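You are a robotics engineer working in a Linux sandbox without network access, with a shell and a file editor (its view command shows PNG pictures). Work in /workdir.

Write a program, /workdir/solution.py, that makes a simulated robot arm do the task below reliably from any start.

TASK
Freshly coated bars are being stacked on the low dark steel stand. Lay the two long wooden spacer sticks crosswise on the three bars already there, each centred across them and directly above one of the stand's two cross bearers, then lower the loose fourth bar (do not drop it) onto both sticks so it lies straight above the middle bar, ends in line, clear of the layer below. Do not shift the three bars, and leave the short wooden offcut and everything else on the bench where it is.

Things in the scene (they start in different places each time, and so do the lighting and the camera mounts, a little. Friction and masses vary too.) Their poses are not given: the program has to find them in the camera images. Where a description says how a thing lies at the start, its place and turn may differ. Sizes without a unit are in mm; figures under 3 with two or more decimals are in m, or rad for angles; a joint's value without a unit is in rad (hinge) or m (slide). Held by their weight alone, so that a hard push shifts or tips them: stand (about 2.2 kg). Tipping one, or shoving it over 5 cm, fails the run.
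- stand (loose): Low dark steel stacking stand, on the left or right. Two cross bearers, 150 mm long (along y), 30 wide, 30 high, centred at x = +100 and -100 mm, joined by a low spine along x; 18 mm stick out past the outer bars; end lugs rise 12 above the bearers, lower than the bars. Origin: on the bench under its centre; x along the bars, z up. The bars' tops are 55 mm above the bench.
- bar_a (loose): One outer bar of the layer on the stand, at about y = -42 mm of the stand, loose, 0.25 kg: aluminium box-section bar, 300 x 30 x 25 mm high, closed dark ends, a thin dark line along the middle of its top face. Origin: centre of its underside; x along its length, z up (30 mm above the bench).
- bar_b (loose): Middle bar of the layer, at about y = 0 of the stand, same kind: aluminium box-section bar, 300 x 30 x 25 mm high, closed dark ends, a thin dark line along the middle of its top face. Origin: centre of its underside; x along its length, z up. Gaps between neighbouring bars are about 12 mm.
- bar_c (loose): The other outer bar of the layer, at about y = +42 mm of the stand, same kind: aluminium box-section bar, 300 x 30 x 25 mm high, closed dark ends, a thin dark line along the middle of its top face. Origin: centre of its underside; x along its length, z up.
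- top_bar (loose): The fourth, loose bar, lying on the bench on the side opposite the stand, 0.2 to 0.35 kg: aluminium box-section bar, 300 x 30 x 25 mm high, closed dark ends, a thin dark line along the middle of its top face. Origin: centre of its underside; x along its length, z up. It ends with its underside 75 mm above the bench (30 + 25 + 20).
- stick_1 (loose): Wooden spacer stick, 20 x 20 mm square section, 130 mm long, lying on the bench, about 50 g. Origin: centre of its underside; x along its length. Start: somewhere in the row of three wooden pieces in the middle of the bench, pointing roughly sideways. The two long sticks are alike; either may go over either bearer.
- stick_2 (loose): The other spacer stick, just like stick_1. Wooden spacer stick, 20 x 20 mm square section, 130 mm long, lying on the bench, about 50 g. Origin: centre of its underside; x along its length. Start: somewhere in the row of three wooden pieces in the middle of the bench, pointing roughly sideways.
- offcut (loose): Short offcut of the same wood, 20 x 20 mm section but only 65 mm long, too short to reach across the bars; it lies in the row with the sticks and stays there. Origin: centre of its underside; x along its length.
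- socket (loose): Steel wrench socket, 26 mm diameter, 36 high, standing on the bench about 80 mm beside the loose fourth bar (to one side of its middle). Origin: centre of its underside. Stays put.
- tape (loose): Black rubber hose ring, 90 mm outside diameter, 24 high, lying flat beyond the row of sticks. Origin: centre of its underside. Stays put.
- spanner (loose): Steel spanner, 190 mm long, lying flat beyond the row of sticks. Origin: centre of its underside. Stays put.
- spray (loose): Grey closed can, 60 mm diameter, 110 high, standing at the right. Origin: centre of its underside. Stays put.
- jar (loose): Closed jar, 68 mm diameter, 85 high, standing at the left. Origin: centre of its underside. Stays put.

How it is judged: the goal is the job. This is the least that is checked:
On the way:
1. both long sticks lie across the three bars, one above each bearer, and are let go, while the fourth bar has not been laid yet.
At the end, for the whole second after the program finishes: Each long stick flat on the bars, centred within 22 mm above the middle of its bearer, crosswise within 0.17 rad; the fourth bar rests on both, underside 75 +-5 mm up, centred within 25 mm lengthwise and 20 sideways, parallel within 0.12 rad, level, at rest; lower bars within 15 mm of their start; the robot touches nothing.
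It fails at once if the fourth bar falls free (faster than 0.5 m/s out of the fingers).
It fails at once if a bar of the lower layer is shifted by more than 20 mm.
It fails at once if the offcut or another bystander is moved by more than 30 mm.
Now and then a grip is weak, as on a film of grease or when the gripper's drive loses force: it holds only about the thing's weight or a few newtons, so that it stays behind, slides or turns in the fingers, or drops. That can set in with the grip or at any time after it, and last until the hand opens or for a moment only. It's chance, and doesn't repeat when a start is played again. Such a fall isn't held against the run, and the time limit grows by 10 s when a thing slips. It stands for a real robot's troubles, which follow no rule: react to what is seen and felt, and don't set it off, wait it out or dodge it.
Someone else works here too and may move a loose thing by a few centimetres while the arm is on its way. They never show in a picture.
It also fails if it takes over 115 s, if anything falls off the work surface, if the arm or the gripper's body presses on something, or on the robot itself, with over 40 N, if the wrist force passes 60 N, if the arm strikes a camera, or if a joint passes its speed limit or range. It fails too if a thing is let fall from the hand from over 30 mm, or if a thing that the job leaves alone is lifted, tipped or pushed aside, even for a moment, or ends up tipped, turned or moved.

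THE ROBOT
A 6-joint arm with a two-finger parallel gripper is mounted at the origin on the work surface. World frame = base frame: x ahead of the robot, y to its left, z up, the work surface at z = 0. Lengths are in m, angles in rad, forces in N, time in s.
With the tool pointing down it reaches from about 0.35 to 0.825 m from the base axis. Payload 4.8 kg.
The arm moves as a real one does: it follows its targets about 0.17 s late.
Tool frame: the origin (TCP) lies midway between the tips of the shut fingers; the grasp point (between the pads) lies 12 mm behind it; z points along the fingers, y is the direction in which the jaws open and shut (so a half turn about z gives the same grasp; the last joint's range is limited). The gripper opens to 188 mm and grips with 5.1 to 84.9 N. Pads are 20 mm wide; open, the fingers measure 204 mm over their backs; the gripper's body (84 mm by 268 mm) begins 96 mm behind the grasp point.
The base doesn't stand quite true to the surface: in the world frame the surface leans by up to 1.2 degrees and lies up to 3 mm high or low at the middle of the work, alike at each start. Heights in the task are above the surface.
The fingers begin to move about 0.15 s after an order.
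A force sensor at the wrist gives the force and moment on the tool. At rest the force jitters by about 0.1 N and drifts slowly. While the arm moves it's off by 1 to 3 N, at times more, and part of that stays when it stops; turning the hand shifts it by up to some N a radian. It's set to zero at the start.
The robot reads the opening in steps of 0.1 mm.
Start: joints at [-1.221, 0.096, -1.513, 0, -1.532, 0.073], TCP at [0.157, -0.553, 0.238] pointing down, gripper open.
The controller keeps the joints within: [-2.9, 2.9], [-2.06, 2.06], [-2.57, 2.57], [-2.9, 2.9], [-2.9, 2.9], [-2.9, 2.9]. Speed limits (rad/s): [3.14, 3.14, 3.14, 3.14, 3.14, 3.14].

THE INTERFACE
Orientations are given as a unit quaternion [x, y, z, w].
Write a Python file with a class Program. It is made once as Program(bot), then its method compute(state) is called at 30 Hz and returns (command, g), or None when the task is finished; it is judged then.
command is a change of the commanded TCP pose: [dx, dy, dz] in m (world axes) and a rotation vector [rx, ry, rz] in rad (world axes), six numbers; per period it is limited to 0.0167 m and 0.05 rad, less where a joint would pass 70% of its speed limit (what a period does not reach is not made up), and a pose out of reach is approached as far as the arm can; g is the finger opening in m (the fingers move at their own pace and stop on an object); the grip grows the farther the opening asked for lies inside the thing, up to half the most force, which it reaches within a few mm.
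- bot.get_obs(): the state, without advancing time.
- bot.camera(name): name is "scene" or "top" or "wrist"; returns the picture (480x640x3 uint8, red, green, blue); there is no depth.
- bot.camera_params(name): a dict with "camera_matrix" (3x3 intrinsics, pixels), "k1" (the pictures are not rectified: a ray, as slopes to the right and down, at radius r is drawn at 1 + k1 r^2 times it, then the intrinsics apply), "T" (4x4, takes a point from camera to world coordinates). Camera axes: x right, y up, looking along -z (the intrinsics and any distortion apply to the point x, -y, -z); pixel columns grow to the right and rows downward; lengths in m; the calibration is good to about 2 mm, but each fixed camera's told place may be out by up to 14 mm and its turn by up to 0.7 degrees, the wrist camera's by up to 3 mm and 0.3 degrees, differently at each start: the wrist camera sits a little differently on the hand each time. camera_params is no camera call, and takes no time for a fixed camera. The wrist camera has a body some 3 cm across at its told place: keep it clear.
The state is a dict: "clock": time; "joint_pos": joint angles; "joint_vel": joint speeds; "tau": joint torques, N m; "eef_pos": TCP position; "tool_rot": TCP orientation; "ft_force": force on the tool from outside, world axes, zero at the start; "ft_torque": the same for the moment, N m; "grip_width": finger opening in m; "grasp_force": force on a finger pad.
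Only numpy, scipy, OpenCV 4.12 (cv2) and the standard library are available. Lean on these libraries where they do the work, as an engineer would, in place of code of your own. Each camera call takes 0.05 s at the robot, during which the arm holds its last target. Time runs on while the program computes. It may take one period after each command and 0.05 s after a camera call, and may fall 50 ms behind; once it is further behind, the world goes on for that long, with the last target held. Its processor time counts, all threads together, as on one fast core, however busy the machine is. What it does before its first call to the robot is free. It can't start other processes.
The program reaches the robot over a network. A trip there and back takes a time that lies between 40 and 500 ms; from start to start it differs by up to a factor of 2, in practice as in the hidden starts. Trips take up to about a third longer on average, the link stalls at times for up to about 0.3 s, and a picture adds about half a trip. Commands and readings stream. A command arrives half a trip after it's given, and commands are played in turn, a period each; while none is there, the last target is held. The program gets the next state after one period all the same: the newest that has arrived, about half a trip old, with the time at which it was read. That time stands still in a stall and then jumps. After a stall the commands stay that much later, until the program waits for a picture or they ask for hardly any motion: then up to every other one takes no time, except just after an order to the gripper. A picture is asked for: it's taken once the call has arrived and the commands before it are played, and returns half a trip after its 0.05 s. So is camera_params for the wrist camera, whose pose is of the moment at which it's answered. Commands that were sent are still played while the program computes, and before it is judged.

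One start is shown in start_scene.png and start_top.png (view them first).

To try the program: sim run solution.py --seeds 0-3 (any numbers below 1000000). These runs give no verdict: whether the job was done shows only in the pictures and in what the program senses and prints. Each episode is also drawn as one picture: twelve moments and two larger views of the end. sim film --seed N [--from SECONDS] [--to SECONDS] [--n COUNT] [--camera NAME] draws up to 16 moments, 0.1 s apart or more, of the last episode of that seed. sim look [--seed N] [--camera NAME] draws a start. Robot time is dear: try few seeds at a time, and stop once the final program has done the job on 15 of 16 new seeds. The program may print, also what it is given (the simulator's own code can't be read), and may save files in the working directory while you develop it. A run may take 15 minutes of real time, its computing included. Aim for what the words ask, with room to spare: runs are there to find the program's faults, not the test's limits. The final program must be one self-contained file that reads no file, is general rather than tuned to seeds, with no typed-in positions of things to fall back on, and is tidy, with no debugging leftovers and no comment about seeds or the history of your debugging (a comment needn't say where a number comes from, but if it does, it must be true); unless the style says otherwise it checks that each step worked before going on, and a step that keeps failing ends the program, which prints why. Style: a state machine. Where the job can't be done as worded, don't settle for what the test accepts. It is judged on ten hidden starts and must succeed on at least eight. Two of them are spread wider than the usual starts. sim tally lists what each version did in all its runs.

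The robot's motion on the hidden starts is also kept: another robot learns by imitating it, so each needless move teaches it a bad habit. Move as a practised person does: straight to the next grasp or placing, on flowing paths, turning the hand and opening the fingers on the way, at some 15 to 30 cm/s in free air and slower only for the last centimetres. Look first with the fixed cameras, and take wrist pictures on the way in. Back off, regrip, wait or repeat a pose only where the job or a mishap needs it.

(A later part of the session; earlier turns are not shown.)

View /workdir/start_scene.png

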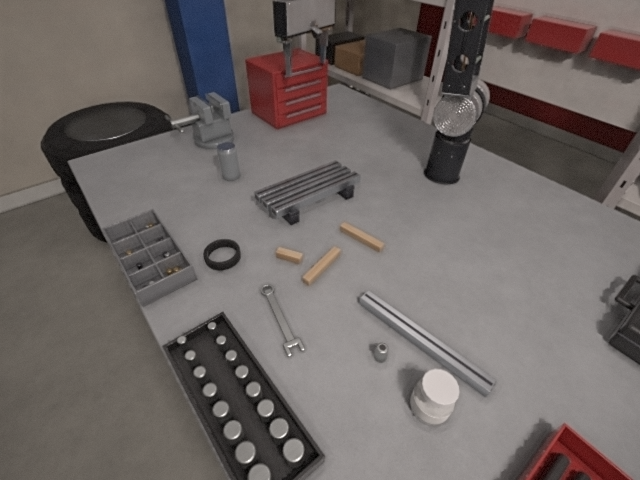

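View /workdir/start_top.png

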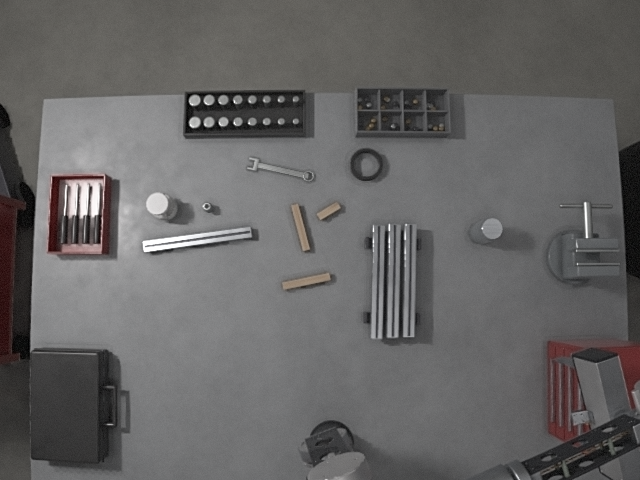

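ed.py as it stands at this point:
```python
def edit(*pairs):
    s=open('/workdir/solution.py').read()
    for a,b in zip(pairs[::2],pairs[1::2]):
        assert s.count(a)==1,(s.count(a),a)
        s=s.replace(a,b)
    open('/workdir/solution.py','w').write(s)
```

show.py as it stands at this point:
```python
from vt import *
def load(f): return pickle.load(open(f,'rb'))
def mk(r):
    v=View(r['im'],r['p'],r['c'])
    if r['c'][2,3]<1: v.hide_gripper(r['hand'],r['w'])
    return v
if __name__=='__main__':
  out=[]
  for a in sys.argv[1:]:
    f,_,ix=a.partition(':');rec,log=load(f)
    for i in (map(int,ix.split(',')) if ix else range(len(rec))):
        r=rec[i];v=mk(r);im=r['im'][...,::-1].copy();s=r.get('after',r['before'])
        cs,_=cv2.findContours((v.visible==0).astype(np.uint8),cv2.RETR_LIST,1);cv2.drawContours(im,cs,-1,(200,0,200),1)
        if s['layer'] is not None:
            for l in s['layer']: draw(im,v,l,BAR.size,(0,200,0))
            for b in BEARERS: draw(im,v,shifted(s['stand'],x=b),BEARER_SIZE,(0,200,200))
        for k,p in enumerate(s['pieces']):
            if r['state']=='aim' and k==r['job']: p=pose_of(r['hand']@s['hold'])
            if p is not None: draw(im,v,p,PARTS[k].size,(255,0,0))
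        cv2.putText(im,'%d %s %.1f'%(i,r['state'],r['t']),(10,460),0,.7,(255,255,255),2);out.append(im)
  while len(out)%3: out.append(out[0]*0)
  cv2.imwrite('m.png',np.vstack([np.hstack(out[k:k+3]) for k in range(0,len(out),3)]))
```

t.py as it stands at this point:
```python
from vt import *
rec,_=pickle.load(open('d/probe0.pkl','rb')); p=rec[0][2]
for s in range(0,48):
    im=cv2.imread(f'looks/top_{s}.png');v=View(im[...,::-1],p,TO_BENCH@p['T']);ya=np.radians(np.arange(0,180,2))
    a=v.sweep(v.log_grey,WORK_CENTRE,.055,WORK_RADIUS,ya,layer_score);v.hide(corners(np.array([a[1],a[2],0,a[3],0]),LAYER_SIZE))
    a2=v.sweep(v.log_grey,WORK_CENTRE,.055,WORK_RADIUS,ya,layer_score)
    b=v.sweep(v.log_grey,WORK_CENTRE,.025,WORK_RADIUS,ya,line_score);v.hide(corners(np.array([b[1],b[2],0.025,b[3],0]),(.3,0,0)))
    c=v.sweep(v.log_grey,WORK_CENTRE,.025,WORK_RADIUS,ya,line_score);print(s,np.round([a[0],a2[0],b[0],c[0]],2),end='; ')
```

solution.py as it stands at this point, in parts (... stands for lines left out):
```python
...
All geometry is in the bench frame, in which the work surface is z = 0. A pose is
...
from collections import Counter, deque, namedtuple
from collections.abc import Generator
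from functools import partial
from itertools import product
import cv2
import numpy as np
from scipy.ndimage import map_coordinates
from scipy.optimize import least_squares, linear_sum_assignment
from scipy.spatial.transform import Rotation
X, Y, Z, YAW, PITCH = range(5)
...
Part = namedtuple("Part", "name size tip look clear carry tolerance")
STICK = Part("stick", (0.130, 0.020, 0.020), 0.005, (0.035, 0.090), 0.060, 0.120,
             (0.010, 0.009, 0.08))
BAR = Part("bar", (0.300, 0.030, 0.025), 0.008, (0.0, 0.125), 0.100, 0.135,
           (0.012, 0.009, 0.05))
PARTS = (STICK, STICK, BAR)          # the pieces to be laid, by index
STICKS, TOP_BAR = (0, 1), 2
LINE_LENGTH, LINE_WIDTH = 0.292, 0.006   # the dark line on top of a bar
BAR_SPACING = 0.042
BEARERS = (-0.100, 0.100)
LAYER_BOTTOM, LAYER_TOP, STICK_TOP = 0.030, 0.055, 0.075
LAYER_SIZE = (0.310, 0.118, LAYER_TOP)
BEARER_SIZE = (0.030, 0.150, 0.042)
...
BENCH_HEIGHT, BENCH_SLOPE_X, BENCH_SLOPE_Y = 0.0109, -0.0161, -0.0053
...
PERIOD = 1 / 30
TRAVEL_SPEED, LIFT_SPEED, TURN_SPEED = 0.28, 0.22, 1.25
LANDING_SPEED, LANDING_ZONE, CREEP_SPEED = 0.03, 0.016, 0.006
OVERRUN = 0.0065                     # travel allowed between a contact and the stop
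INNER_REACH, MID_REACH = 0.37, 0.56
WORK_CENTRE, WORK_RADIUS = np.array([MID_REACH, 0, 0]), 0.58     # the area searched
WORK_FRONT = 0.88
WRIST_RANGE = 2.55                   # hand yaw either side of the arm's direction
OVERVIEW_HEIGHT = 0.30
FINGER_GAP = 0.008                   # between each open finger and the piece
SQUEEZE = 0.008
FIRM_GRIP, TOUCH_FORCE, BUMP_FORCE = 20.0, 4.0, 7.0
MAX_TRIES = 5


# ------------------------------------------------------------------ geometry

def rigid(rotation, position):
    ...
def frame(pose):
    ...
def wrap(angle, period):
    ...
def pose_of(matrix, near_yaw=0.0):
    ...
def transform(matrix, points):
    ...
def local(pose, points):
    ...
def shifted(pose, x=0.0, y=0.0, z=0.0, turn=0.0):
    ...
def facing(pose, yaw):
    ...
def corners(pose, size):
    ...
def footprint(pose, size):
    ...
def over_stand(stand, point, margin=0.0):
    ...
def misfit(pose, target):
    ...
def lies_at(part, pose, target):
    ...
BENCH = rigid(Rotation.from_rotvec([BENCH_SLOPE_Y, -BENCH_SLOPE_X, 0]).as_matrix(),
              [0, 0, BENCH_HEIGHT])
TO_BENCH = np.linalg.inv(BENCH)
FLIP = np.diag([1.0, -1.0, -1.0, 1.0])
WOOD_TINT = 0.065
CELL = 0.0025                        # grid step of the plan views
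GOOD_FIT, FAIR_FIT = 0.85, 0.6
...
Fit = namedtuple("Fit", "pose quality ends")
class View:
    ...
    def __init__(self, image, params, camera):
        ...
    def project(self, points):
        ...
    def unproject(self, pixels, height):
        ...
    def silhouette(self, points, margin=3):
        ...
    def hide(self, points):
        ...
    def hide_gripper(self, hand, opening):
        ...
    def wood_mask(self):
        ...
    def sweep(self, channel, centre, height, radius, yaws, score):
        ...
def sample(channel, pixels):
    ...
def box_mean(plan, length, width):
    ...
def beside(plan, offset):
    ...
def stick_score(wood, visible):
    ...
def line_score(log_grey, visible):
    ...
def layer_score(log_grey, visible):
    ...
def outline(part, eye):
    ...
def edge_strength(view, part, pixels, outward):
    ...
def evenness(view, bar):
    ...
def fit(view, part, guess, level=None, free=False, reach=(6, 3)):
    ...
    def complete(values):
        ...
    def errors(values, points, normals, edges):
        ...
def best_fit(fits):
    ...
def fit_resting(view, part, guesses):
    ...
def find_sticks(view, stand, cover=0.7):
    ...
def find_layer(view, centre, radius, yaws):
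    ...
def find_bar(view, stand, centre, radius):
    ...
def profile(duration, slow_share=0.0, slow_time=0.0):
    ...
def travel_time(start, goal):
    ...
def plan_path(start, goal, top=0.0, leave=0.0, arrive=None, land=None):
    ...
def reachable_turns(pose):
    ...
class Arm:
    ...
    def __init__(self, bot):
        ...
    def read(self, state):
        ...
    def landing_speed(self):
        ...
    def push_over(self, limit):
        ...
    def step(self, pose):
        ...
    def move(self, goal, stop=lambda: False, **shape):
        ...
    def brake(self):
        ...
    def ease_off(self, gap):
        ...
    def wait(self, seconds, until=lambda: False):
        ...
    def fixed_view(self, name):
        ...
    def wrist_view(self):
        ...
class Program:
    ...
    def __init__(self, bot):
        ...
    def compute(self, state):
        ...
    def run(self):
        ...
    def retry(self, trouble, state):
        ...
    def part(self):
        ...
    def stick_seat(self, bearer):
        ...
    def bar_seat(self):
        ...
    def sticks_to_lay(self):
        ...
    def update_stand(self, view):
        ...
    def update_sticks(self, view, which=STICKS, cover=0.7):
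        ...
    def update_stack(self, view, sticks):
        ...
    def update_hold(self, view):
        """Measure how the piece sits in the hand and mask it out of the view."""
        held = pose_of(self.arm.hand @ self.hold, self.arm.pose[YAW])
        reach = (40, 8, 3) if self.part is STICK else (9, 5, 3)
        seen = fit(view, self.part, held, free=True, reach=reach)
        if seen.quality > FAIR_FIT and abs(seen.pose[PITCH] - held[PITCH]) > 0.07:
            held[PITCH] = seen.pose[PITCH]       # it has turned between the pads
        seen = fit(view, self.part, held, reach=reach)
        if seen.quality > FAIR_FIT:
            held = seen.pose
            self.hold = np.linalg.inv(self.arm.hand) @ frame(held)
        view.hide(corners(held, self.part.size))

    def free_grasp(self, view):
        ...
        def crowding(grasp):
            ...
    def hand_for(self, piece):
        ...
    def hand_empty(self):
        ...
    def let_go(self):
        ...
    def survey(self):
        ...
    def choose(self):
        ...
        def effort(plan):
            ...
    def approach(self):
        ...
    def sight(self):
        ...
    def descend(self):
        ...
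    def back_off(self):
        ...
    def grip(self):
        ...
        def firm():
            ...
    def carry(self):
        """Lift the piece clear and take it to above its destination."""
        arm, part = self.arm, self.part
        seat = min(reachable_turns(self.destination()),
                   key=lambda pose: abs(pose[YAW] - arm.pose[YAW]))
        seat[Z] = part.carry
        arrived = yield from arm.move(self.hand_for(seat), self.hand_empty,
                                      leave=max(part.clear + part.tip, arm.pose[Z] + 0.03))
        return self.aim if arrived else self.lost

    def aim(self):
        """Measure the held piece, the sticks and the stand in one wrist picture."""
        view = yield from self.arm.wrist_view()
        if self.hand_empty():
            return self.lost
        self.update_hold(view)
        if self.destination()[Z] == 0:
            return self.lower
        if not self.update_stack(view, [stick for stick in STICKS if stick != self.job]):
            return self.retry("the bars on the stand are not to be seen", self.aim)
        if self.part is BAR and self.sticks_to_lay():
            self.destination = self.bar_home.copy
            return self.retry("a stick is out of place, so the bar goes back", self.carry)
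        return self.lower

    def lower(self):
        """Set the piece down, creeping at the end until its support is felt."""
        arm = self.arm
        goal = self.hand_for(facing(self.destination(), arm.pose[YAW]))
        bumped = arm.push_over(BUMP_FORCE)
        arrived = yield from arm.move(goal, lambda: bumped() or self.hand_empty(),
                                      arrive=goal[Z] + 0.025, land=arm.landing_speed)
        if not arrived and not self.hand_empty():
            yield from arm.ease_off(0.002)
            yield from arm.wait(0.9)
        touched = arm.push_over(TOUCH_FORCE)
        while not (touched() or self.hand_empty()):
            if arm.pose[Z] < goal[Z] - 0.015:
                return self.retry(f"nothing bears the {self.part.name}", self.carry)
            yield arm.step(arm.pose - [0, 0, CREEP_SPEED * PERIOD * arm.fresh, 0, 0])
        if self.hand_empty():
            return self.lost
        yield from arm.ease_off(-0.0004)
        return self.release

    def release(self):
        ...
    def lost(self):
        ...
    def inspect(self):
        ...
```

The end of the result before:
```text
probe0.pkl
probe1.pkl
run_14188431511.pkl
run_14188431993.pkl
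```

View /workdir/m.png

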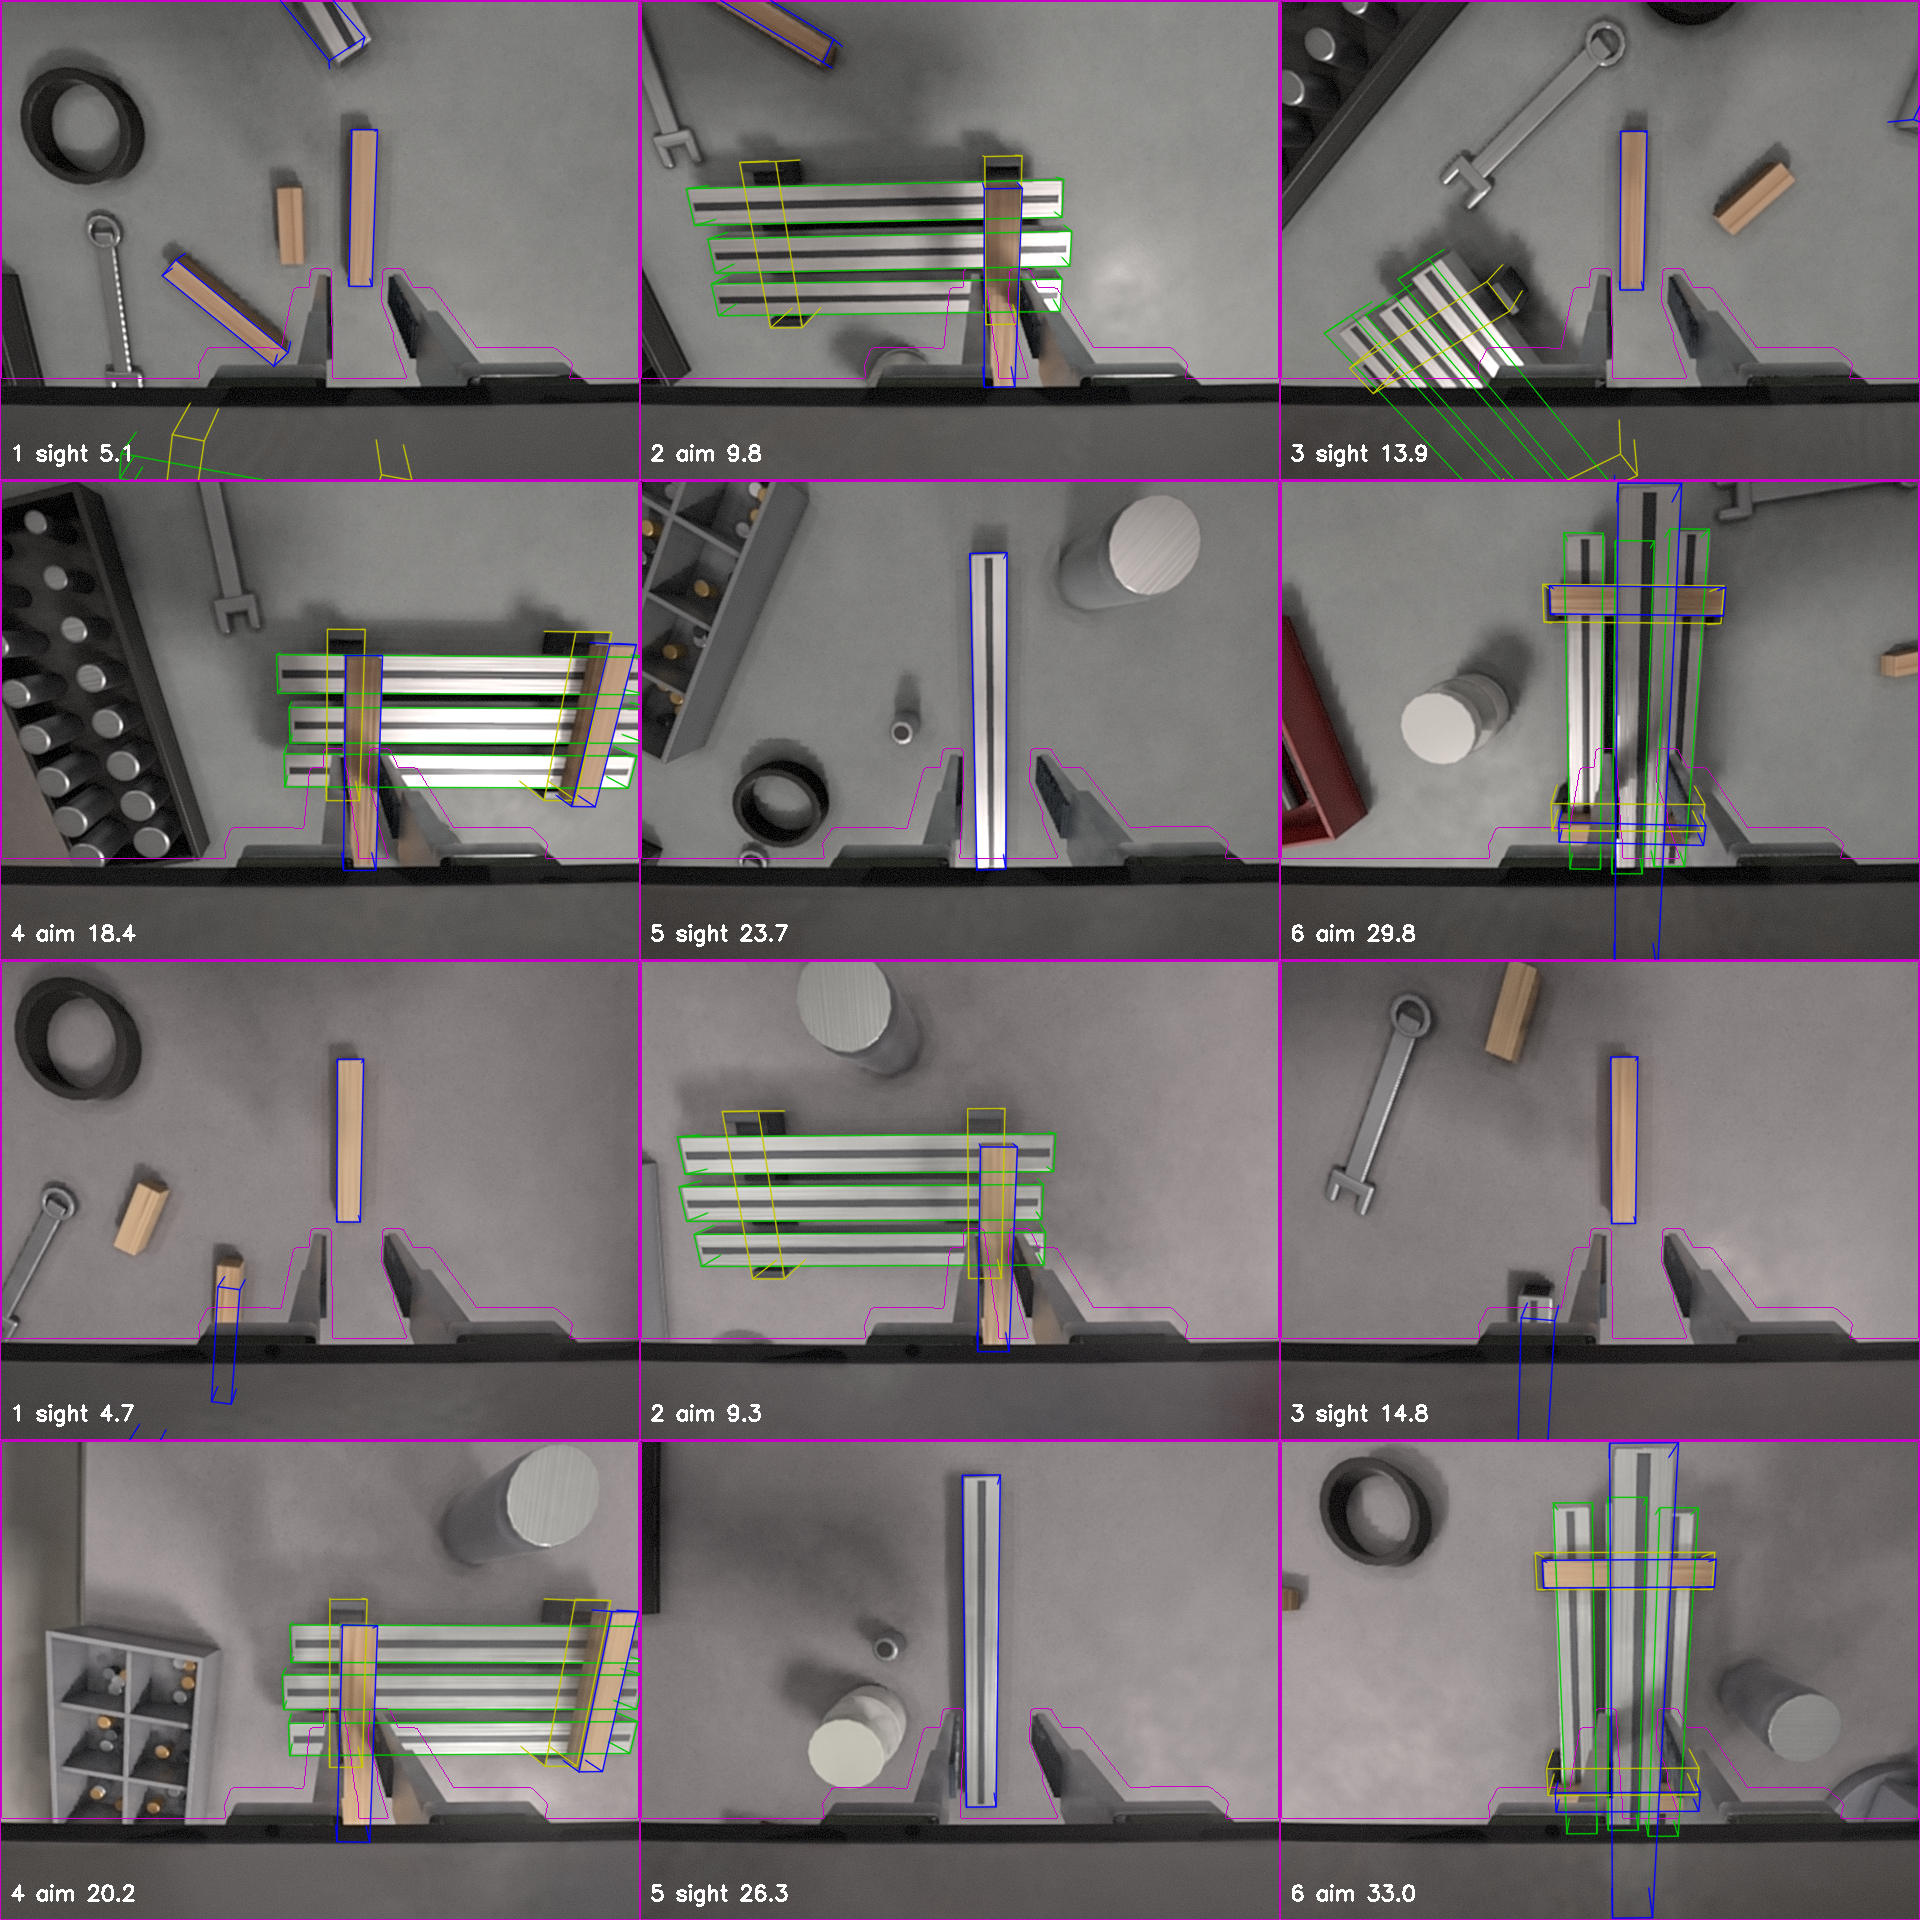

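```bash
cd /workdir; python3 - <<'E'
from ed import edit
edit('''        seat[Z] = part.carry
''','''        if part is BAR and seat[Z] > 0:          # stop short, or the bar would hide the stack
            side = np.sign(local(seat, arm.pose[:3])[Y])
            seat = shifted(seat, x=-0.015, y=0.11 * side)
        seat[Z] = part.carry
''',
"abs(seen.pose[PITCH] - held[PITCH]) > 0.07","abs(seen.pose[PITCH] - held[PITCH]) > 0.3",
'''        touched = arm.push_over(TOUCH_FORCE)
        while not (touched() or self.hand_empty()):
''','''        # A piece that touches early has slid or turned in the fingers: press it level.
        touched, pressed = arm.push_over(TOUCH_FORCE), arm.push_over(PRESS_FORCE)
        while not (pressed() or (touched() and arm.hand[Z, 3] < goal[Z] + 0.003)):
            if self.hand_empty():
                return self.lost
''','''        if self.hand_empty():
            return self.lost
        yield from arm.ease_off(-0.0004)''','''        yield from arm.ease_off(-0.0004)''',
"FIRM_GRIP, TOUCH_FORCE, BUMP_FORCE = 20.0, 4.0, 7.0","FIRM_GRIP, TOUCH_FORCE, BUMP_FORCE, PRESS_FORCE = 20.0, 4.0, 7.0, 12.0")
E
cat > t.py <<'E'
from show import *
for f in('d/run_14188431511.pkl','d/run_14188431993.pkl'):
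  rec,log=load(f)
  for r in rec[:8]:
    if r['state']=='aim':
      h=pose_of(r['hand']@r['before']['hold']);p=PARTS[r['job']]
      for w in((.006,.0064,.007) if p is BAR else (.006,)):
        S.LINE_WIDTH=w;x=fit(mk(r),p,h,free=True,reach=(9,5,3));print(p.name,w,pose_of(np.linalg.inv(r['hand'])@frame(x.pose)),round(x.quality,2))
  last=None
  for n,st,p,c,dt in log:
    if n!=last: print(n,round(st['clock'],1),end=' | ');last=n
  print([(l[0],round(l[4],2)) for l in log if l[4]>.03])
E
python3 t.py; cat solution.py devtail.py > dev.py; sim run dev.py --seeds 1-4
```

```text
stick 0.006 [-0.0003 -0.0035 -0.0182  0.0244 -0.1115] 0.97
stick 0.006 [ 0.002  -0.0022 -0.008  -0.0085  0.1281] 0.98
bar 0.006 [-0.0035 -0.001   0.0001  0.0074 -0.058 ] 0.98
bar 0.0064 [ 0.0001 -0.0016 -0.006   0.0011  0.0034] 0.98
bar 0.007 [ 0.002  -0.0017 -0.0071 -0.0062  0.0554] 0.9
bar 0.006 [-0.0023 -0.0014 -0.005   0.0146 -0.1261] 0.98
bar 0.0064 [ 0.0002 -0.0022 -0.0108  0.0094 -0.0742] 0.99
bar 0.007 [ 0.0073 -0.0046 -0.033   0.0175 -0.1442] 0.99
approach 0.1 | sight 4.5 | descend 5.2 | grip 6.5 | carry 7.0 | aim 9.3 | lower 9.9 | release 11.2 | approach 11.7 | sight 13.4 | descend 14.0 | grip 15.4 | carry 15.9 | aim 17.9 | lower 18.4 | release 19.9 | approach 20.3 | sight 23.1 | descend 23.7 | grip 25.4 | carry 25.9 | aim 29.2 | [('approach', 0.94), ('descend', 0.04), ('lower', 0.09), ('descend', 0.05), ('lower', 0.1), ('descend', 0.07), ('aim', 0.11), ('aim', 0.09), ('aim', 0.08), ('aim', 0.08)]
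stick 0.006 [-0.0018  0.0005 -0.0115  0.001  -0.0079] 0.99
stick 0.006 [-0.0039  0.0012 -0.0055 -0.0229  0.1723] 0.97
bar 0.006 [-0.0042  0.0018 -0.0005  0.0125 -0.1119] 0.98
bar 0.0064 [-0.001   0.0011 -0.0073  0.0063 -0.0502] 0.98
bar 0.007 [ 0.0056 -0.0009 -0.0283  0.0103 -0.0892] 0.98
bar 0.006 [-0.0047  0.002   0.0016  0.0102 -0.0926] 0.98
bar 0.0064 [-0.0011  0.001  -0.0083  0.009  -0.0767] 0.98
bar 0.007 [ 0.0048 -0.0006 -0.0249  0.0079 -0.0675] 0.98
approach 0.1 | sight 4.2 | descend 4.8 | grip 6.3 | carry 6.8 | aim 8.7 | lower 9.3 | release 11.2 | approach 11.6 | sight 14.3 | descend 14.9 | grip 16.5 | carry 16.9 | aim 19.7 | lower 20.3 | release 21.8 | approach 22.2 | sight 25.8 | descend 26.4 | grip 28.0 | carry 28.4 | aim 32.4 | [('approach', 1.03), ('descend', 0.03), ('lower', 0.08), ('lower', 0.12), ('descend', 0.07), ('aim', 0.11), ('aim', 0.1), ('aim', 0.1), ('aim', 0.1)]
seed 1: stopped at 135.01 s: out of time (135.01 s, 1.82 s of it while the program computed)
  peaks (forces smoothed over 0.04 s; joint_speed as a share of its limit): {'wrist_N': 11.74, 'joint_speed': 0.46}
  printed:
    d/run_15536610532.pkl
    4.7 sight 1 [ 0.5013 -0.1139  0.     -1.1138 -0.    ] [0.022  0.001  0.0082]
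    7.7 s: the stick slipped out; trying again.
    8.8 sight 1 [ 0.4982 -0.113   0.     -1.1143 -0.    ] [0.0008 0.0013 0.0004]
    11.7 s: the stick slipped out; trying again.
    12.7 sight 1 [ 0.4949 -0.1125  0.     -1.1151 -0.    ] [ 0.0009  0.0014 -0.0001]
    17.2 aim 1 [-0.0011  0.0014 -0.0045 -0.0002  0.0021] [ 0.6189 -0.3386  0.      0.1898  0.    ] []
    19.1 lower 1 0.055 0.024
    22.8 sight 0 [ 0.5324  0.092   0.     -1.2445 -0.    ] [0.0211 0.0052 0.0088]
    28.2 aim 0 [-0.0022  0.0013 -0.0043  0.002   0.0008] [ 0.6203 -0.3409  0.      0.1912  0.    ] [array([-0.1004, -0.0027,  1.57  ])]
    30.2 lower 0 0.055 0.024
    34.8 sight 2 [ 0.5328  0.3881  0.     -1.3358 -0.    ] [0.021  0.0062 0.0098]
    41.0 s: a stick is out of place, so the bar goes back; trying again.
    41.0 aim 2 [ 0.0007  0.0009 -0.008   0.0023  0.0012] [ 0.6182 -0.3386  0.      0.1928  0.    ] [array([ 0.0994, -0.0015,  1.5703])]
    44.6 aim 2 [ 0.0007  0.0011 -0.008   0.0017  0.0012] [ 0.6182 -0.3386  0.      0.1928  0.    ] [array([ 0.0994, -0.0015,  1.5703])]
    47.0 lower 2 -0.0 0.024
    51.9 s: the stick is not where it was; trying again.
    51.9 s: a stick is not to be seen; trying again.
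    57.8 sight 2 [ 0.5351  0.3866  0.     -1.3418 -0.    ] [ 0.002   0.0019 -0.006 ]
    64.0 aim 2 [ 0.0011  0.0009 -0.0078  0.0027 -0.0005] [ 0.6183 -0.3384  0.      0.194   0.    ] [array([ 0.0993, -0.0016,  1.5655]), array([-0.1006, -0.0007,  1.5616])]
    66.5 lower 2 0.0746 0.024
    68.7 s: the stack is out of line; trying again.
    69.8 sight 2 [ 0.6226 -0.3362  0.075   0.1951  0.    ] [-0.0003  0.0001 -0.0011]
    76.2 aim 2 [-0.0001  0.0012 -0.0077  0.001   0.0013] [ 0.6177 -0.3398  0.      0.192   0.    ] [array([ 0.0994, -0.0025,  1.5708]), array([-0.1199, -0.003 , -1.3368])]
    78.4 lower 2 0.0004 0.024
    83.2 sight 1 [ 0.5204 -0.359   0.055  -1.3787 -0.    ] [ 0.0134  0.0208 -0.2338]
    87.2 sight 2 [ 0.536   0.3859  0.     -1.3441 -0.    ] [ 0.0009  0.0007 -0.0022]
    93.4 s: a stick is out of place, so the bar goes back; trying again.
    93.4 aim 2 [-0.0002  0.0009 -0.0079  0.0049  0.0006] [ 0.6183 -0.3385  0.      0.1928  0.    ] [array([ 0.0993, -0.0016,  1.5668])]
    96.9 aim 2 [-0.0001  0.0012 -0.0079  0.0024  0.0006] [ 0.6183 -0.3385  0.      0.1928  0.    ] [array([ 0.0993, -0.0016,  1.5668])]
    99.3 lower 2 -0.0 0.024
    104.2 s: the stick is not where it was; trying again.
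    107.7 s: a stick is not to be seen; trying again.
    113.1 sight 2 [ 0.538   0.385   0.     -1.3482 -0.    ] [ 0.0013  0.0018 -0.0041]
    119.3 s: a stick is out of place, so the bar goes back; trying again.
    119.3 aim 2 [-0.0006  0.001  -0.0077  0.0044  0.0004] [ 0.6185 -0.3386  0.      0.1938  0.    ] [array([ 0.0991, -0.0016,  1.5681])]
    122.8 aim 2 [-0.0006  0.0012 -0.0077  0.0023  0.0004] [ 0.6185 -0.3386  0.      0.1938  0.    ] [array([ 0.0991, -0.0016,  1.5681])]
    125.2 lower 2 0.0 0.024
    130.1 s: the stick is not where it was; trying again.
seed 2: ran (36.18 s, 1.42 s of it while the program computed)
  peaks (forces smoothed over 0.04 s; joint_speed as a share of its limit): {'wrist_N': 12.89, 'joint_speed': 0.55}; upsets: ['stick_1 was moved 19 mm at 4.3 s']
  printed:
    d/run_15537435837.pkl
    5.3 sight 0 [ 0.6187  0.0182  0.     -1.0718 -0.    ] [-0.0068 -0.0151  0.0076]
    9.6 aim 0 [-0.0024 -0.0008 -0.0048 -0.006   0.0005] [ 0.4021  0.2305  0.     -0.1579  0.    ] []
    11.3 lower 0 0.055 0.025
    14.2 sight 1 [ 0.5275 -0.0111  0.     -0.5064 -0.    ] [-0.0027 -0.0017 -0.0009]
    19.0 aim 1 [ 0.0015 -0.0009 -0.0035 -0.0061 -0.0005] [ 0.4003  0.2312  0.     -0.1563  0.    ] [array([ 0.099 , -0.0038, -1.5697])]
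    20.7 lower 1 0.0551 0.025
    24.7 sight 2 [ 0.4654 -0.3159  0.      0.2972  0.    ] [-0.0147  0.0009  0.0128]
    30.3 aim 2 [-0.0013 -0.0014 -0.0078 -0.0008  0.0014] [ 0.3995  0.2272  0.     -0.1555  0.    ] [array([ 0.1001, -0.0042, -1.5685]), array([-0.1003, -0.0038, -1.5608])]
    32.5 lower 2 0.0751 0.025
    Done: both sticks are in place and the bar is off by -2.0 mm lengthwise, -1.7 mm sideways and -0.001 rad.
seed 3: stopped at 68.23 s: the force at the wrist passed 60 N (68.23 s, 1.44 s of it while the program computed)
  peaks (forces smoothed over 0.04 s; joint_speed as a share of its limit): {'wrist_N': 62.33, 'joint_speed': 0.54}; upsets: ['stick_1 was moved 25 mm at 3.4 s']
  printed:
    d/run_15536529074.pkl
    4.5 sight 0 [ 0.5697 -0.0617  0.      0.1312  0.    ] [-0.0103  0.0346  0.0027]
    9.1 aim 0 [-0.0003 -0.0009 -0.0048 -0.0012  0.0006] [ 0.5995 -0.2247  0.      0.0448  0.    ] []
    10.8 lower 0 0.0549 0.029
    13.8 sight 1 [0.5729 0.0591 0.     0.0543 0.    ] [-0.0004  0.0013 -0.0006]
    18.5 aim 1 [ 0.0023 -0.0007 -0.0032 -0.0006 -0.0033] [ 0.5999 -0.2275  0.      0.0443  0.    ] [array([-0.0983,  0.0015, -1.5704])]
    20.2 lower 1 0.055 0.029
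    23.9 sight 2 [ 0.5614  0.3142  0.     -0.6469 -0.    ] [-0.0076  0.0059  0.0097]
    26.9 s: the bar slipped out; trying again.
    27.7 sight 2 [ 0.5545  0.308   0.     -0.6449 -0.    ] [-0.0005 -0.0053  0.0005]
    33.1 s: a stick is out of place, so the bar goes back; trying again.
    33.1 aim 2 [ 0.0002 -0.001  -0.0075  0.0001  0.0009] [ 0.6008 -0.2261  0.      0.044   0.    ] [array([ 0.0988, -0.0003, -1.5705])]
    35.9 aim 2 [ 0.0002 -0.001  -0.0075 -0.0011  0.0009] [ 0.6008 -0.2261  0.      0.044   0.    ] [array([ 0.0988, -0.0003, -1.5705])]
    38.1 lower 2 -0.0 0.029
    42.1 s: the stick is not where it was; trying again.
    42.1 s: a stick is not to be seen; trying again.
    47.4 sight 2 [ 0.5553  0.3075  0.     -0.6461 -0.    ] [ 0.0009 -0.     -0.0012]
    52.7 s: a stick is out of place, so the bar goes back; trying again.
    52.7 aim 2 [ 0.0012 -0.001  -0.0079 -0.0023  0.0011] [ 0.6008 -0.2256  0.      0.0411  0.    ] [array([ 0.0989,  0.0001, -1.5657])]
    55.5 aim 2 [ 0.0012 -0.0011 -0.0079 -0.0028  0.0011] [ 0.6008 -0.2256  0.      0.0411  0.    ] [array([ 0.0989,  0.0001, -1.5657])]
    57.7 lower 2 -0.0 0.029
    61.7 s: the stick is not where it was; trying again.
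    67.2 sight 0 [ 0.4962 -0.2232  0.     -1.5191 -0.    ] [-0.0411  0.0138  0.0028]
seed 4: ran (39.31 s, 1.54 s of it while the program computed)
  peaks (forces smoothed over 0.04 s; joint_speed as a share of its limit): {'wrist_N': 11.15, 'joint_speed': 0.54}
  printed:
    d/run_15536691382.pkl
    4.5 sight 1 [ 0.4856 -0.1004  0.     -0.0603 -0.    ] [ 0.0108 -0.0026  0.0273]
    9.2 aim 1 [ 0.0009 -0.0002 -0.0047  0.0039 -0.0003] [ 0.5784  0.1942  0.     -0.1537  0.    ] []
    11.0 lower 1 0.0551 0.024
    13.7 sight 0 [0.5969 0.0752 0.     2.3818 0.    ] [ 0.0004 -0.004   0.0028]
    18.1 aim 0 [-0.0016 -0.0002 -0.0036 -0.0028  0.0001] [ 0.5802  0.1912  0.     -0.1521  0.    ] [array([-0.0983,  0.0041,  1.5625])]
    20.0 lower 0 0.055 0.024
    23.8 sight 2 [ 0.6084 -0.348   0.      0.6857  0.    ] [ 0.0091 -0.0136  0.0223]
    27.0 s: the bar slipped out; trying again.
    27.8 sight 2 [ 0.6023 -0.3447  0.      0.6901  0.    ] [-0.0004  0.0023  0.0044]
    33.4 aim 2 [ 0.0002 -0.0007 -0.0076  0.0007  0.0001] [ 0.5753  0.1891  0.     -0.1552  0.    ] [array([ 0.1016,  0.0001, -1.5618]), array([-0.0966,  0.0009,  1.564 ])]
    35.7 lower 2 0.075 0.024
    Done: both sticks are in place and the bar is off by -2.1 mm lengthwise, -1.7 mm sideways and -0.005 rad.
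seed 1 drawn, picture: /workdir/pics/film_8_1.png
seed 2 drawn, picture: /workdir/pics/film_8_2.png
seed 3 drawn, picture: /workdir/pics/film_8_3.png
seed 4 drawn, picture: /workdir/pics/film_8_4.png
4 run
```

```bash
cd /workdir; python3 show.py d/run_15537435837.pkl:6,7 d/run_15536691382.pkl:6,7,8 d/run_15536610532.pkl:2; sim film --seed 1 --from 62 --to 74 --n 12 --camera wrist;  sim film --seed 3 --from 32.5 --to 68 --n 16 --camera wrist
```

View /workdir/m.png

```text
picture: /workdir/pics/part_0_1.png
picture: /workdir/pics/part_1_3.png
```

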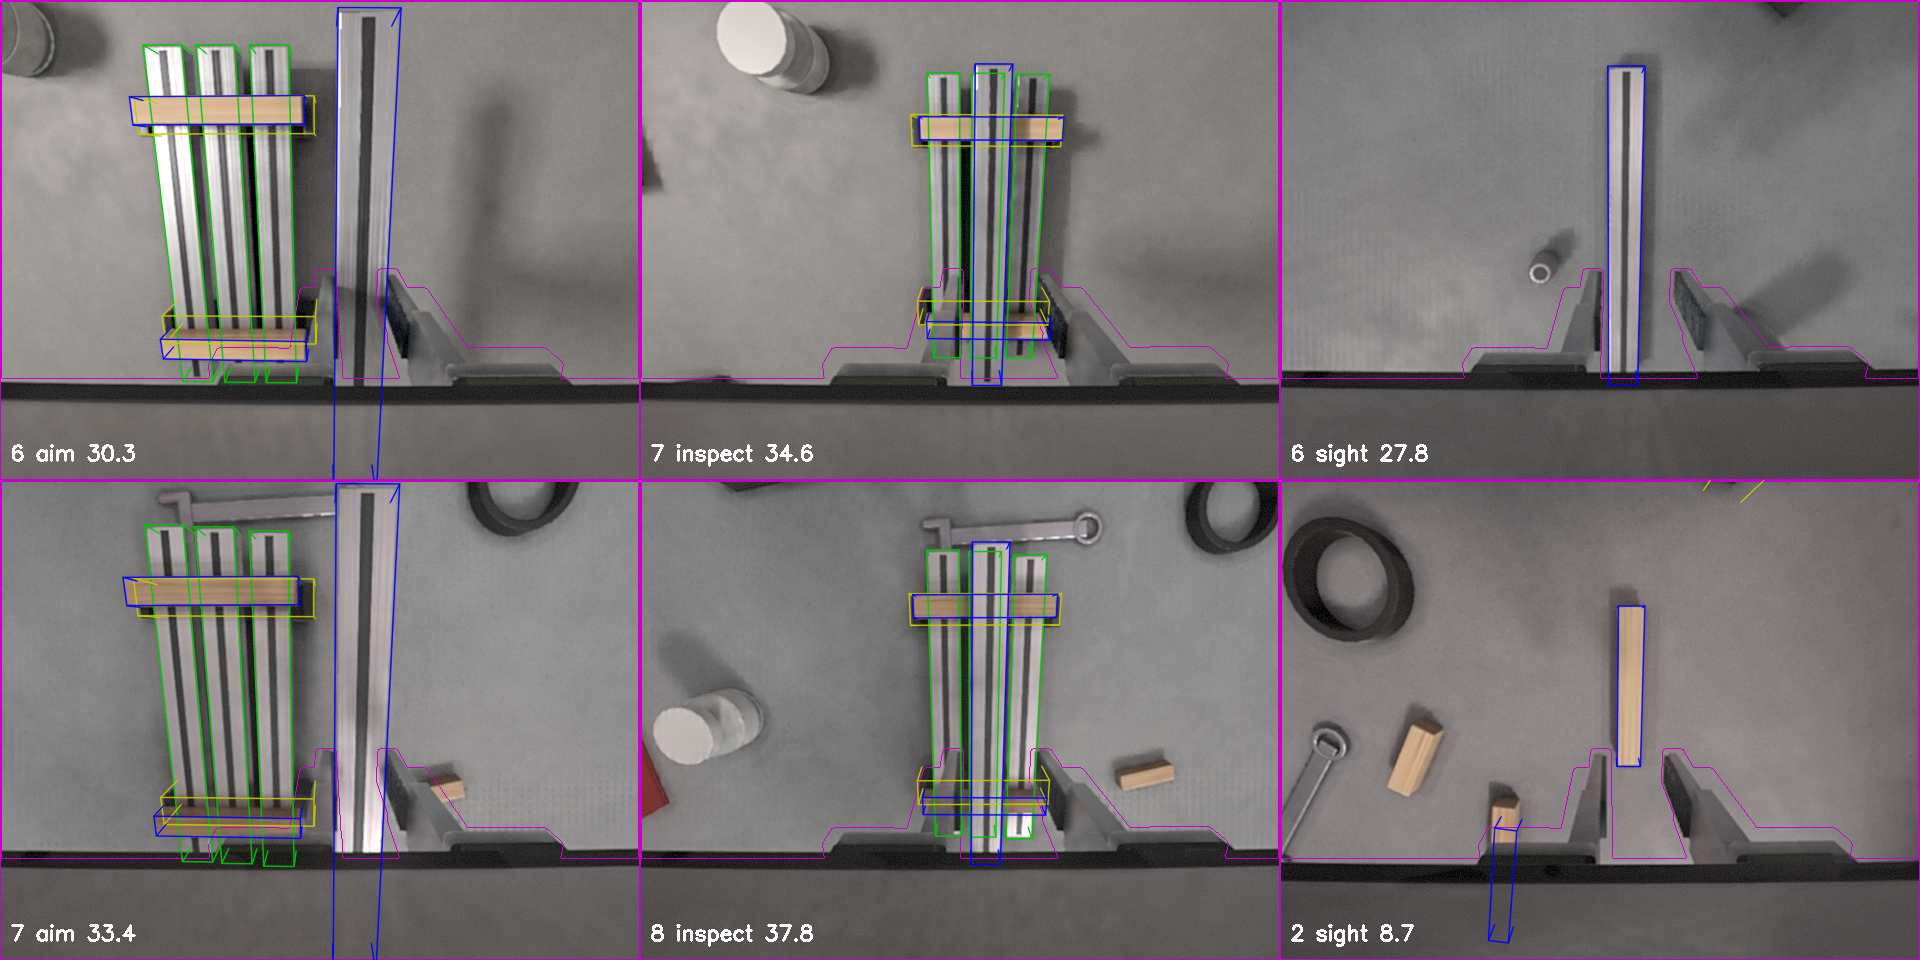

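View /workdir/pics/part_0_1.png

View /workdir/pics/part_1_3.png

```bash
cd /workdir; cat > t.py <<'E'
from show import *
import glob
A=[];b=[]
for f in sorted(glob.glob('d/run_*')):
  rec,log=load(f);r=rec[1];M=np.linalg.inv(r['hand'])@r['c'];v=View(r['im'],r['p'],M)
  g=v.grey[340:420,345:365].mean(1);row=340.5+np.argmin(np.diff(g));print(f,M[:3,3],row,[v.unproject([355,row],h)[0,0].round(4) for h in(.108,.13,.15)])
for f in('d/run_15536610532.pkl','d/run_15536529074.pkl','d/run_15536691382.pkl'):
  rec,log=load(f);print(f)
  for i in [i for i in range(1,len(log)) if log[i][0]=='lost'!=log[i-1][0]]:
    for n,st,p,c,dt in log[i-36:i+2:2]: print(n,round(st['clock'],2),p[2].round(4),st['eef_pos'][2].round(4),round(st['grip_width'],4),round(st['grasp_force'],1),st['ft_force'].round(1))
E
python3 t.py
```

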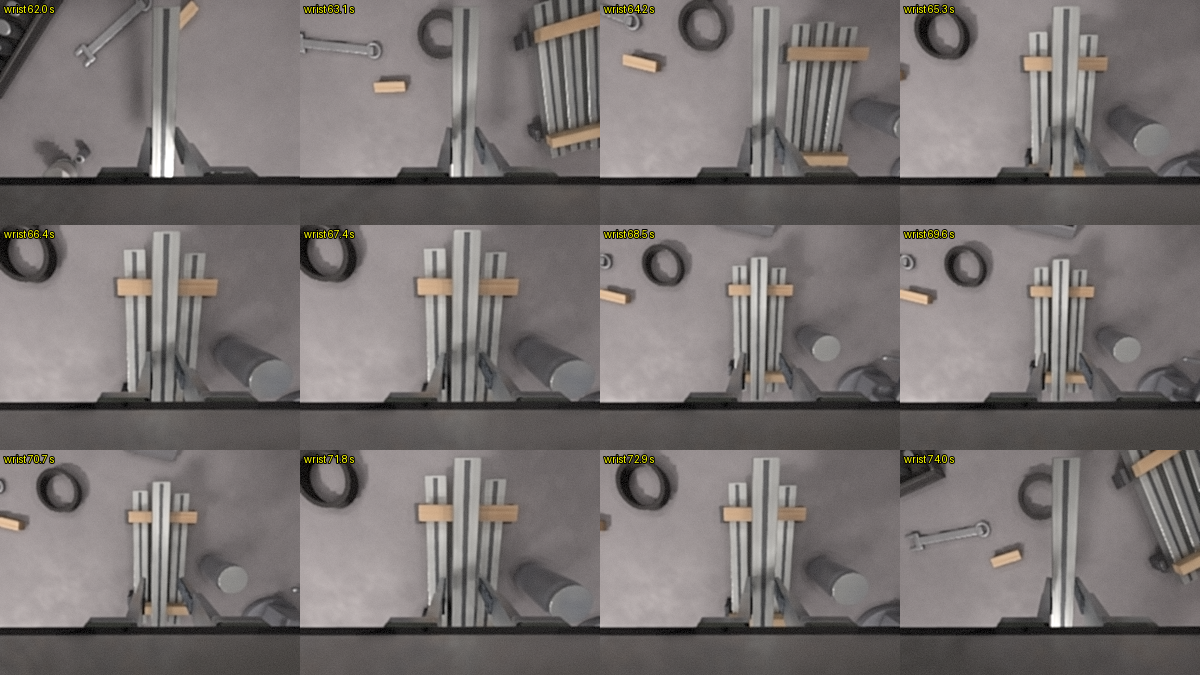

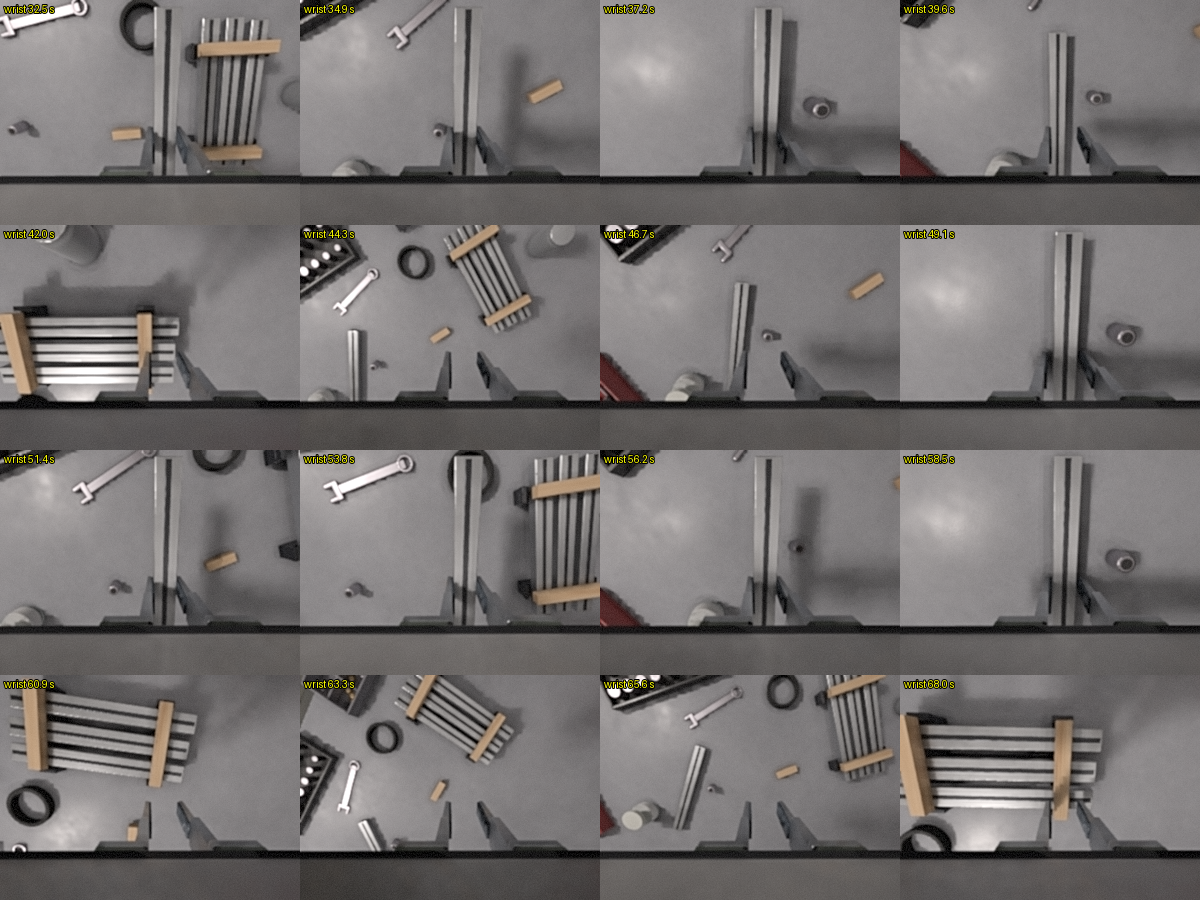

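```text
d/run_14188431511.pkl [0.0827 0.0188 0.2008] 386.5 [np.float64(0.0101), np.float64(0.0273), np.float64(0.043)]
d/run_14188431993.pkl [0.0827 0.0188 0.2008] 384.5 [np.float64(0.0109), np.float64(0.0279), np.float64(0.0434)]
d/run_15536529074.pkl [0.0827 0.0188 0.2008] 382.5 [np.float64(0.0116), np.float64(0.0285), np.float64(0.0438)]
d/run_15536610532.pkl [0.0827 0.0188 0.2008] 384.5 [np.float64(0.0109), np.float64(0.0279), np.float64(0.0434)]
d/run_15536691382.pkl [0.0827 0.0188 0.2008] 371.5 [np.float64(0.0157), np.float64(0.0316), np.float64(0.046)]
d/run_15537435837.pkl [0.0827 0.0188 0.2008] 385.5 [np.float64(0.0105), np.float64(0.0276), np.float64(0.0432)]
d/run_15536610532.pkl
grip 6.22 0.005 0.0125 0.036 0.0 [-0.5  1.  -1.3]
grip 6.29 0.005 0.0109 0.036 0.0 [-0.3  0.8 -1.7]
grip 6.36 0.005 0.0098 0.036 0.0 [-0.5  0.8 -1.7]
grip 6.42 0.005 0.0092 0.036 0.0 [-0.2  0.9 -1.3]
grip 6.49 0.005 0.0088 0.036 0.0 [-0.3  0.5 -1.6]
grip 6.56 0.005 0.0086 0.0357 0.0 [-0.1  0.6 -1.4]
grip 6.62 0.005 0.0085 0.0262 0.0 [-0.   0.8 -1.4]
carry 6.69 0.005 0.0085 0.0198 42.4 [-0.1  0.7 -0.4]
carry 6.76 0.0054 0.0085 0.0198 42.4 [-0.2  0.6 -1.1]
carry 6.83 0.007 0.0085 0.0198 42.4 [-0.2  0.6 -1.2]
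carry 6.89 0.0107 0.0085 0.0199 13.4 [-0.3  0.5 -1.1]
carry 6.96 0.0172 0.0085 0.02 2.6 [-0.2  0.7 -1.1]
carry 7.03 0.0268 0.0085 0.02 2.2 [-0.2  0.7 -1.1]
carry 7.09 0.039 0.0085 0.02 2.2 [-0.   0.6 -1.1]
carry 7.16 0.0528 0.0085 0.02 2.2 [-0.1  0.6 -1.3]
carry 7.22 0.0673 0.0086 0.02 2.2 [ 0.8  0.2 -2.3]
carry 7.29 0.0817 0.0105 0.02 2.2 [-0.6 -0.3 -3.8]
carry 7.36 0.0951 0.0173 0.02 2.2 [-2.   0.3 -2.3]
lost 7.42 0.1062 0.028 0.0158 0.0 [-0.7  0.6 -2.1]
grip 10.22 0.005 0.011 0.036 0.0 [ 0.4  0.1 -1. ]
grip 10.28 0.005 0.0098 0.036 0.0 [ 0.4  0.2 -1.4]
grip 10.35 0.005 0.0089 0.036 0.0 [ 0.   0.3 -1.3]
grip 10.42 0.005 0.0084 0.036 0.0 [-0.1  0.5 -1.4]
grip 10.48 0.005 0.0082 0.036 0.0 [ 0.2  0.5 -1.1]
grip 10.55 0.005 0.0081 0.0357 0.0 [ 0.1  0.5 -1.3]
grip 10.62 0.005 0.008 0.0262 0.0 [ 0.2  0.7 -1.3]
carry 10.68 0.005 0.008 0.0198 42.4 [-0.   0.3 -1.1]
carry 10.75 0.0054 0.008 0.0198 42.4 [ 0.1  0.7 -1.1]
carry 10.82 0.007 0.008 0.0198 42.4 [ 0.1  0.7 -1.1]
carry 10.88 0.0107 0.008 0.02 7.6 [ 0.2  0.5 -1. ]
carry 10.95 0.0172 0.008 0.02 1.4 [ 0.1  0.7 -1.1]
carry 11.02 0.0268 0.008 0.02 1.2 [ 0.1  0.6 -1.1]
carry 11.08 0.039 0.008 0.02 1.2 [ 0.   0.6 -1. ]
carry 11.15 0.0528 0.008 0.02 1.2 [ 0.1  0.6 -1.2]
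carry 11.22 0.0673 0.0081 0.02 1.2 [ 1.1  0.7 -1.5]
carry 11.28 0.0817 0.01 0.02 1.2 [-0.4  1.  -3.3]
carry 11.35 0.095 0.017 0.02 1.2 [-0.1  1.6 -2.7]
lost 11.42 0.1061 0.0275 0.0162 0.0 [ 0.3  0.9 -3.3]
d/run_15536529074.pkl
descend 25.48 0.008 0.0102 0.046 0.0 [-0.1  0.2 -1.5]
grip 25.54 0.008 0.0089 0.046 0.0 [-0.2  0.3 -1.9]
grip 25.61 0.008 0.0081 0.046 0.0 [-0.4  0.3 -1.9]
grip 25.68 0.008 0.0076 0.046 0.0 [-0.3  0.  -1.6]
grip 25.74 0.008 0.0073 0.046 0.0 [-0.5  0.4 -1.7]
grip 25.81 0.008 0.0072 0.046 0.0 [-0.3  0.3 -1.6]
grip 25.88 0.008 0.0072 0.0393 0.0 [-0.5  0.2 -1.6]
carry 25.94 0.008 0.0072 0.0297 42.5 [-1.  -0.3  1.1]
carry 26.01 0.0084 0.0072 0.0297 42.4 [-0.2  0.  -2. ]
carry 26.07 0.01 0.0072 0.0297 42.4 [-0.5  0.  -1.1]
carry 26.14 0.0137 0.0072 0.0298 18.2 [-0.3  0.2 -1.6]
carry 26.21 0.0202 0.0072 0.03 13.8 [-0.2  0.3 -1.5]
carry 26.27 0.0298 0.0072 0.03 13.6 [-0.3  0.3 -1.5]
carry 26.34 0.042 0.0072 0.03 13.6 [-0.2  0.3 -1.6]
carry 26.41 0.0558 0.0072 0.03 13.6 [ 1.3  1.  -2. ]
carry 26.48 0.0703 0.0075 0.03 13.6 [ 0.4  0.8 -4.4]
carry 26.54 0.085 0.0119 0.03 13.6 [-1.4  0.2 -5. ]
carry 26.61 0.0993 0.0221 0.0296 13.5 [-0.3 -0.8 -3.4]
lost 26.68 0.1121 0.0353 0.0206 0.0 [-0.6  0.8 -2.1]
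d/run_15536691382.pkl
grip 25.55 0.008 0.0131 0.046 0.0 [ 0.5 -0.1 -1.7]
grip 25.62 0.008 0.0121 0.046 0.0 [ 0.5  0.5 -1.7]
grip 25.68 0.008 0.0115 0.046 0.0 [ 0.7  0.6 -1.5]
grip 25.75 0.008 0.0111 0.046 0.0 [ 0.5  0.5 -1.4]
grip 25.82 0.008 0.011 0.046 0.0 [ 0.7  0.5 -1.4]
grip 25.88 0.008 0.0109 0.045 0.0 [ 0.7  0.4 -1.2]
grip 25.95 0.008 0.0108 0.0345 0.0 [ 0.7  0.5 -1.1]
carry 26.02 0.0081 0.0108 0.0297 42.4 [ 0.5  0.8 -0.9]
carry 26.08 0.009 0.0109 0.0297 42.4 [ 0.6  0.7 -1.1]
carry 26.15 0.0115 0.0108 0.0297 42.4 [ 0.6  0.7 -1. ]
carry 26.22 0.0166 0.0109 0.0298 24.4 [ 0.6  0.6 -1.2]
carry 26.28 0.0247 0.0108 0.0298 23.2 [ 0.6  0.6 -1.2]
carry 26.35 0.0356 0.0109 0.0298 23.2 [ 0.6  0.7 -1.2]
carry 26.42 0.0487 0.0108 0.0298 23.2 [ 0.6  0.6 -1.1]
carry 26.48 0.063 0.0108 0.0298 23.2 [ 0.7  0.6 -1.2]
carry 26.55 0.0777 0.0109 0.0298 23.2 [ 1.7 -0.3 -3.2]
carry 26.62 0.0923 0.0136 0.0298 23.2 [-0.   1.2 -5.7]
carry 26.68 0.1063 0.0231 0.0295 23.1 [ 1.1  1.1 -3.9]
lost 26.75 0.1183 0.0367 0.0212 0.0 [ 1.7 -0.4 -2.1]
```

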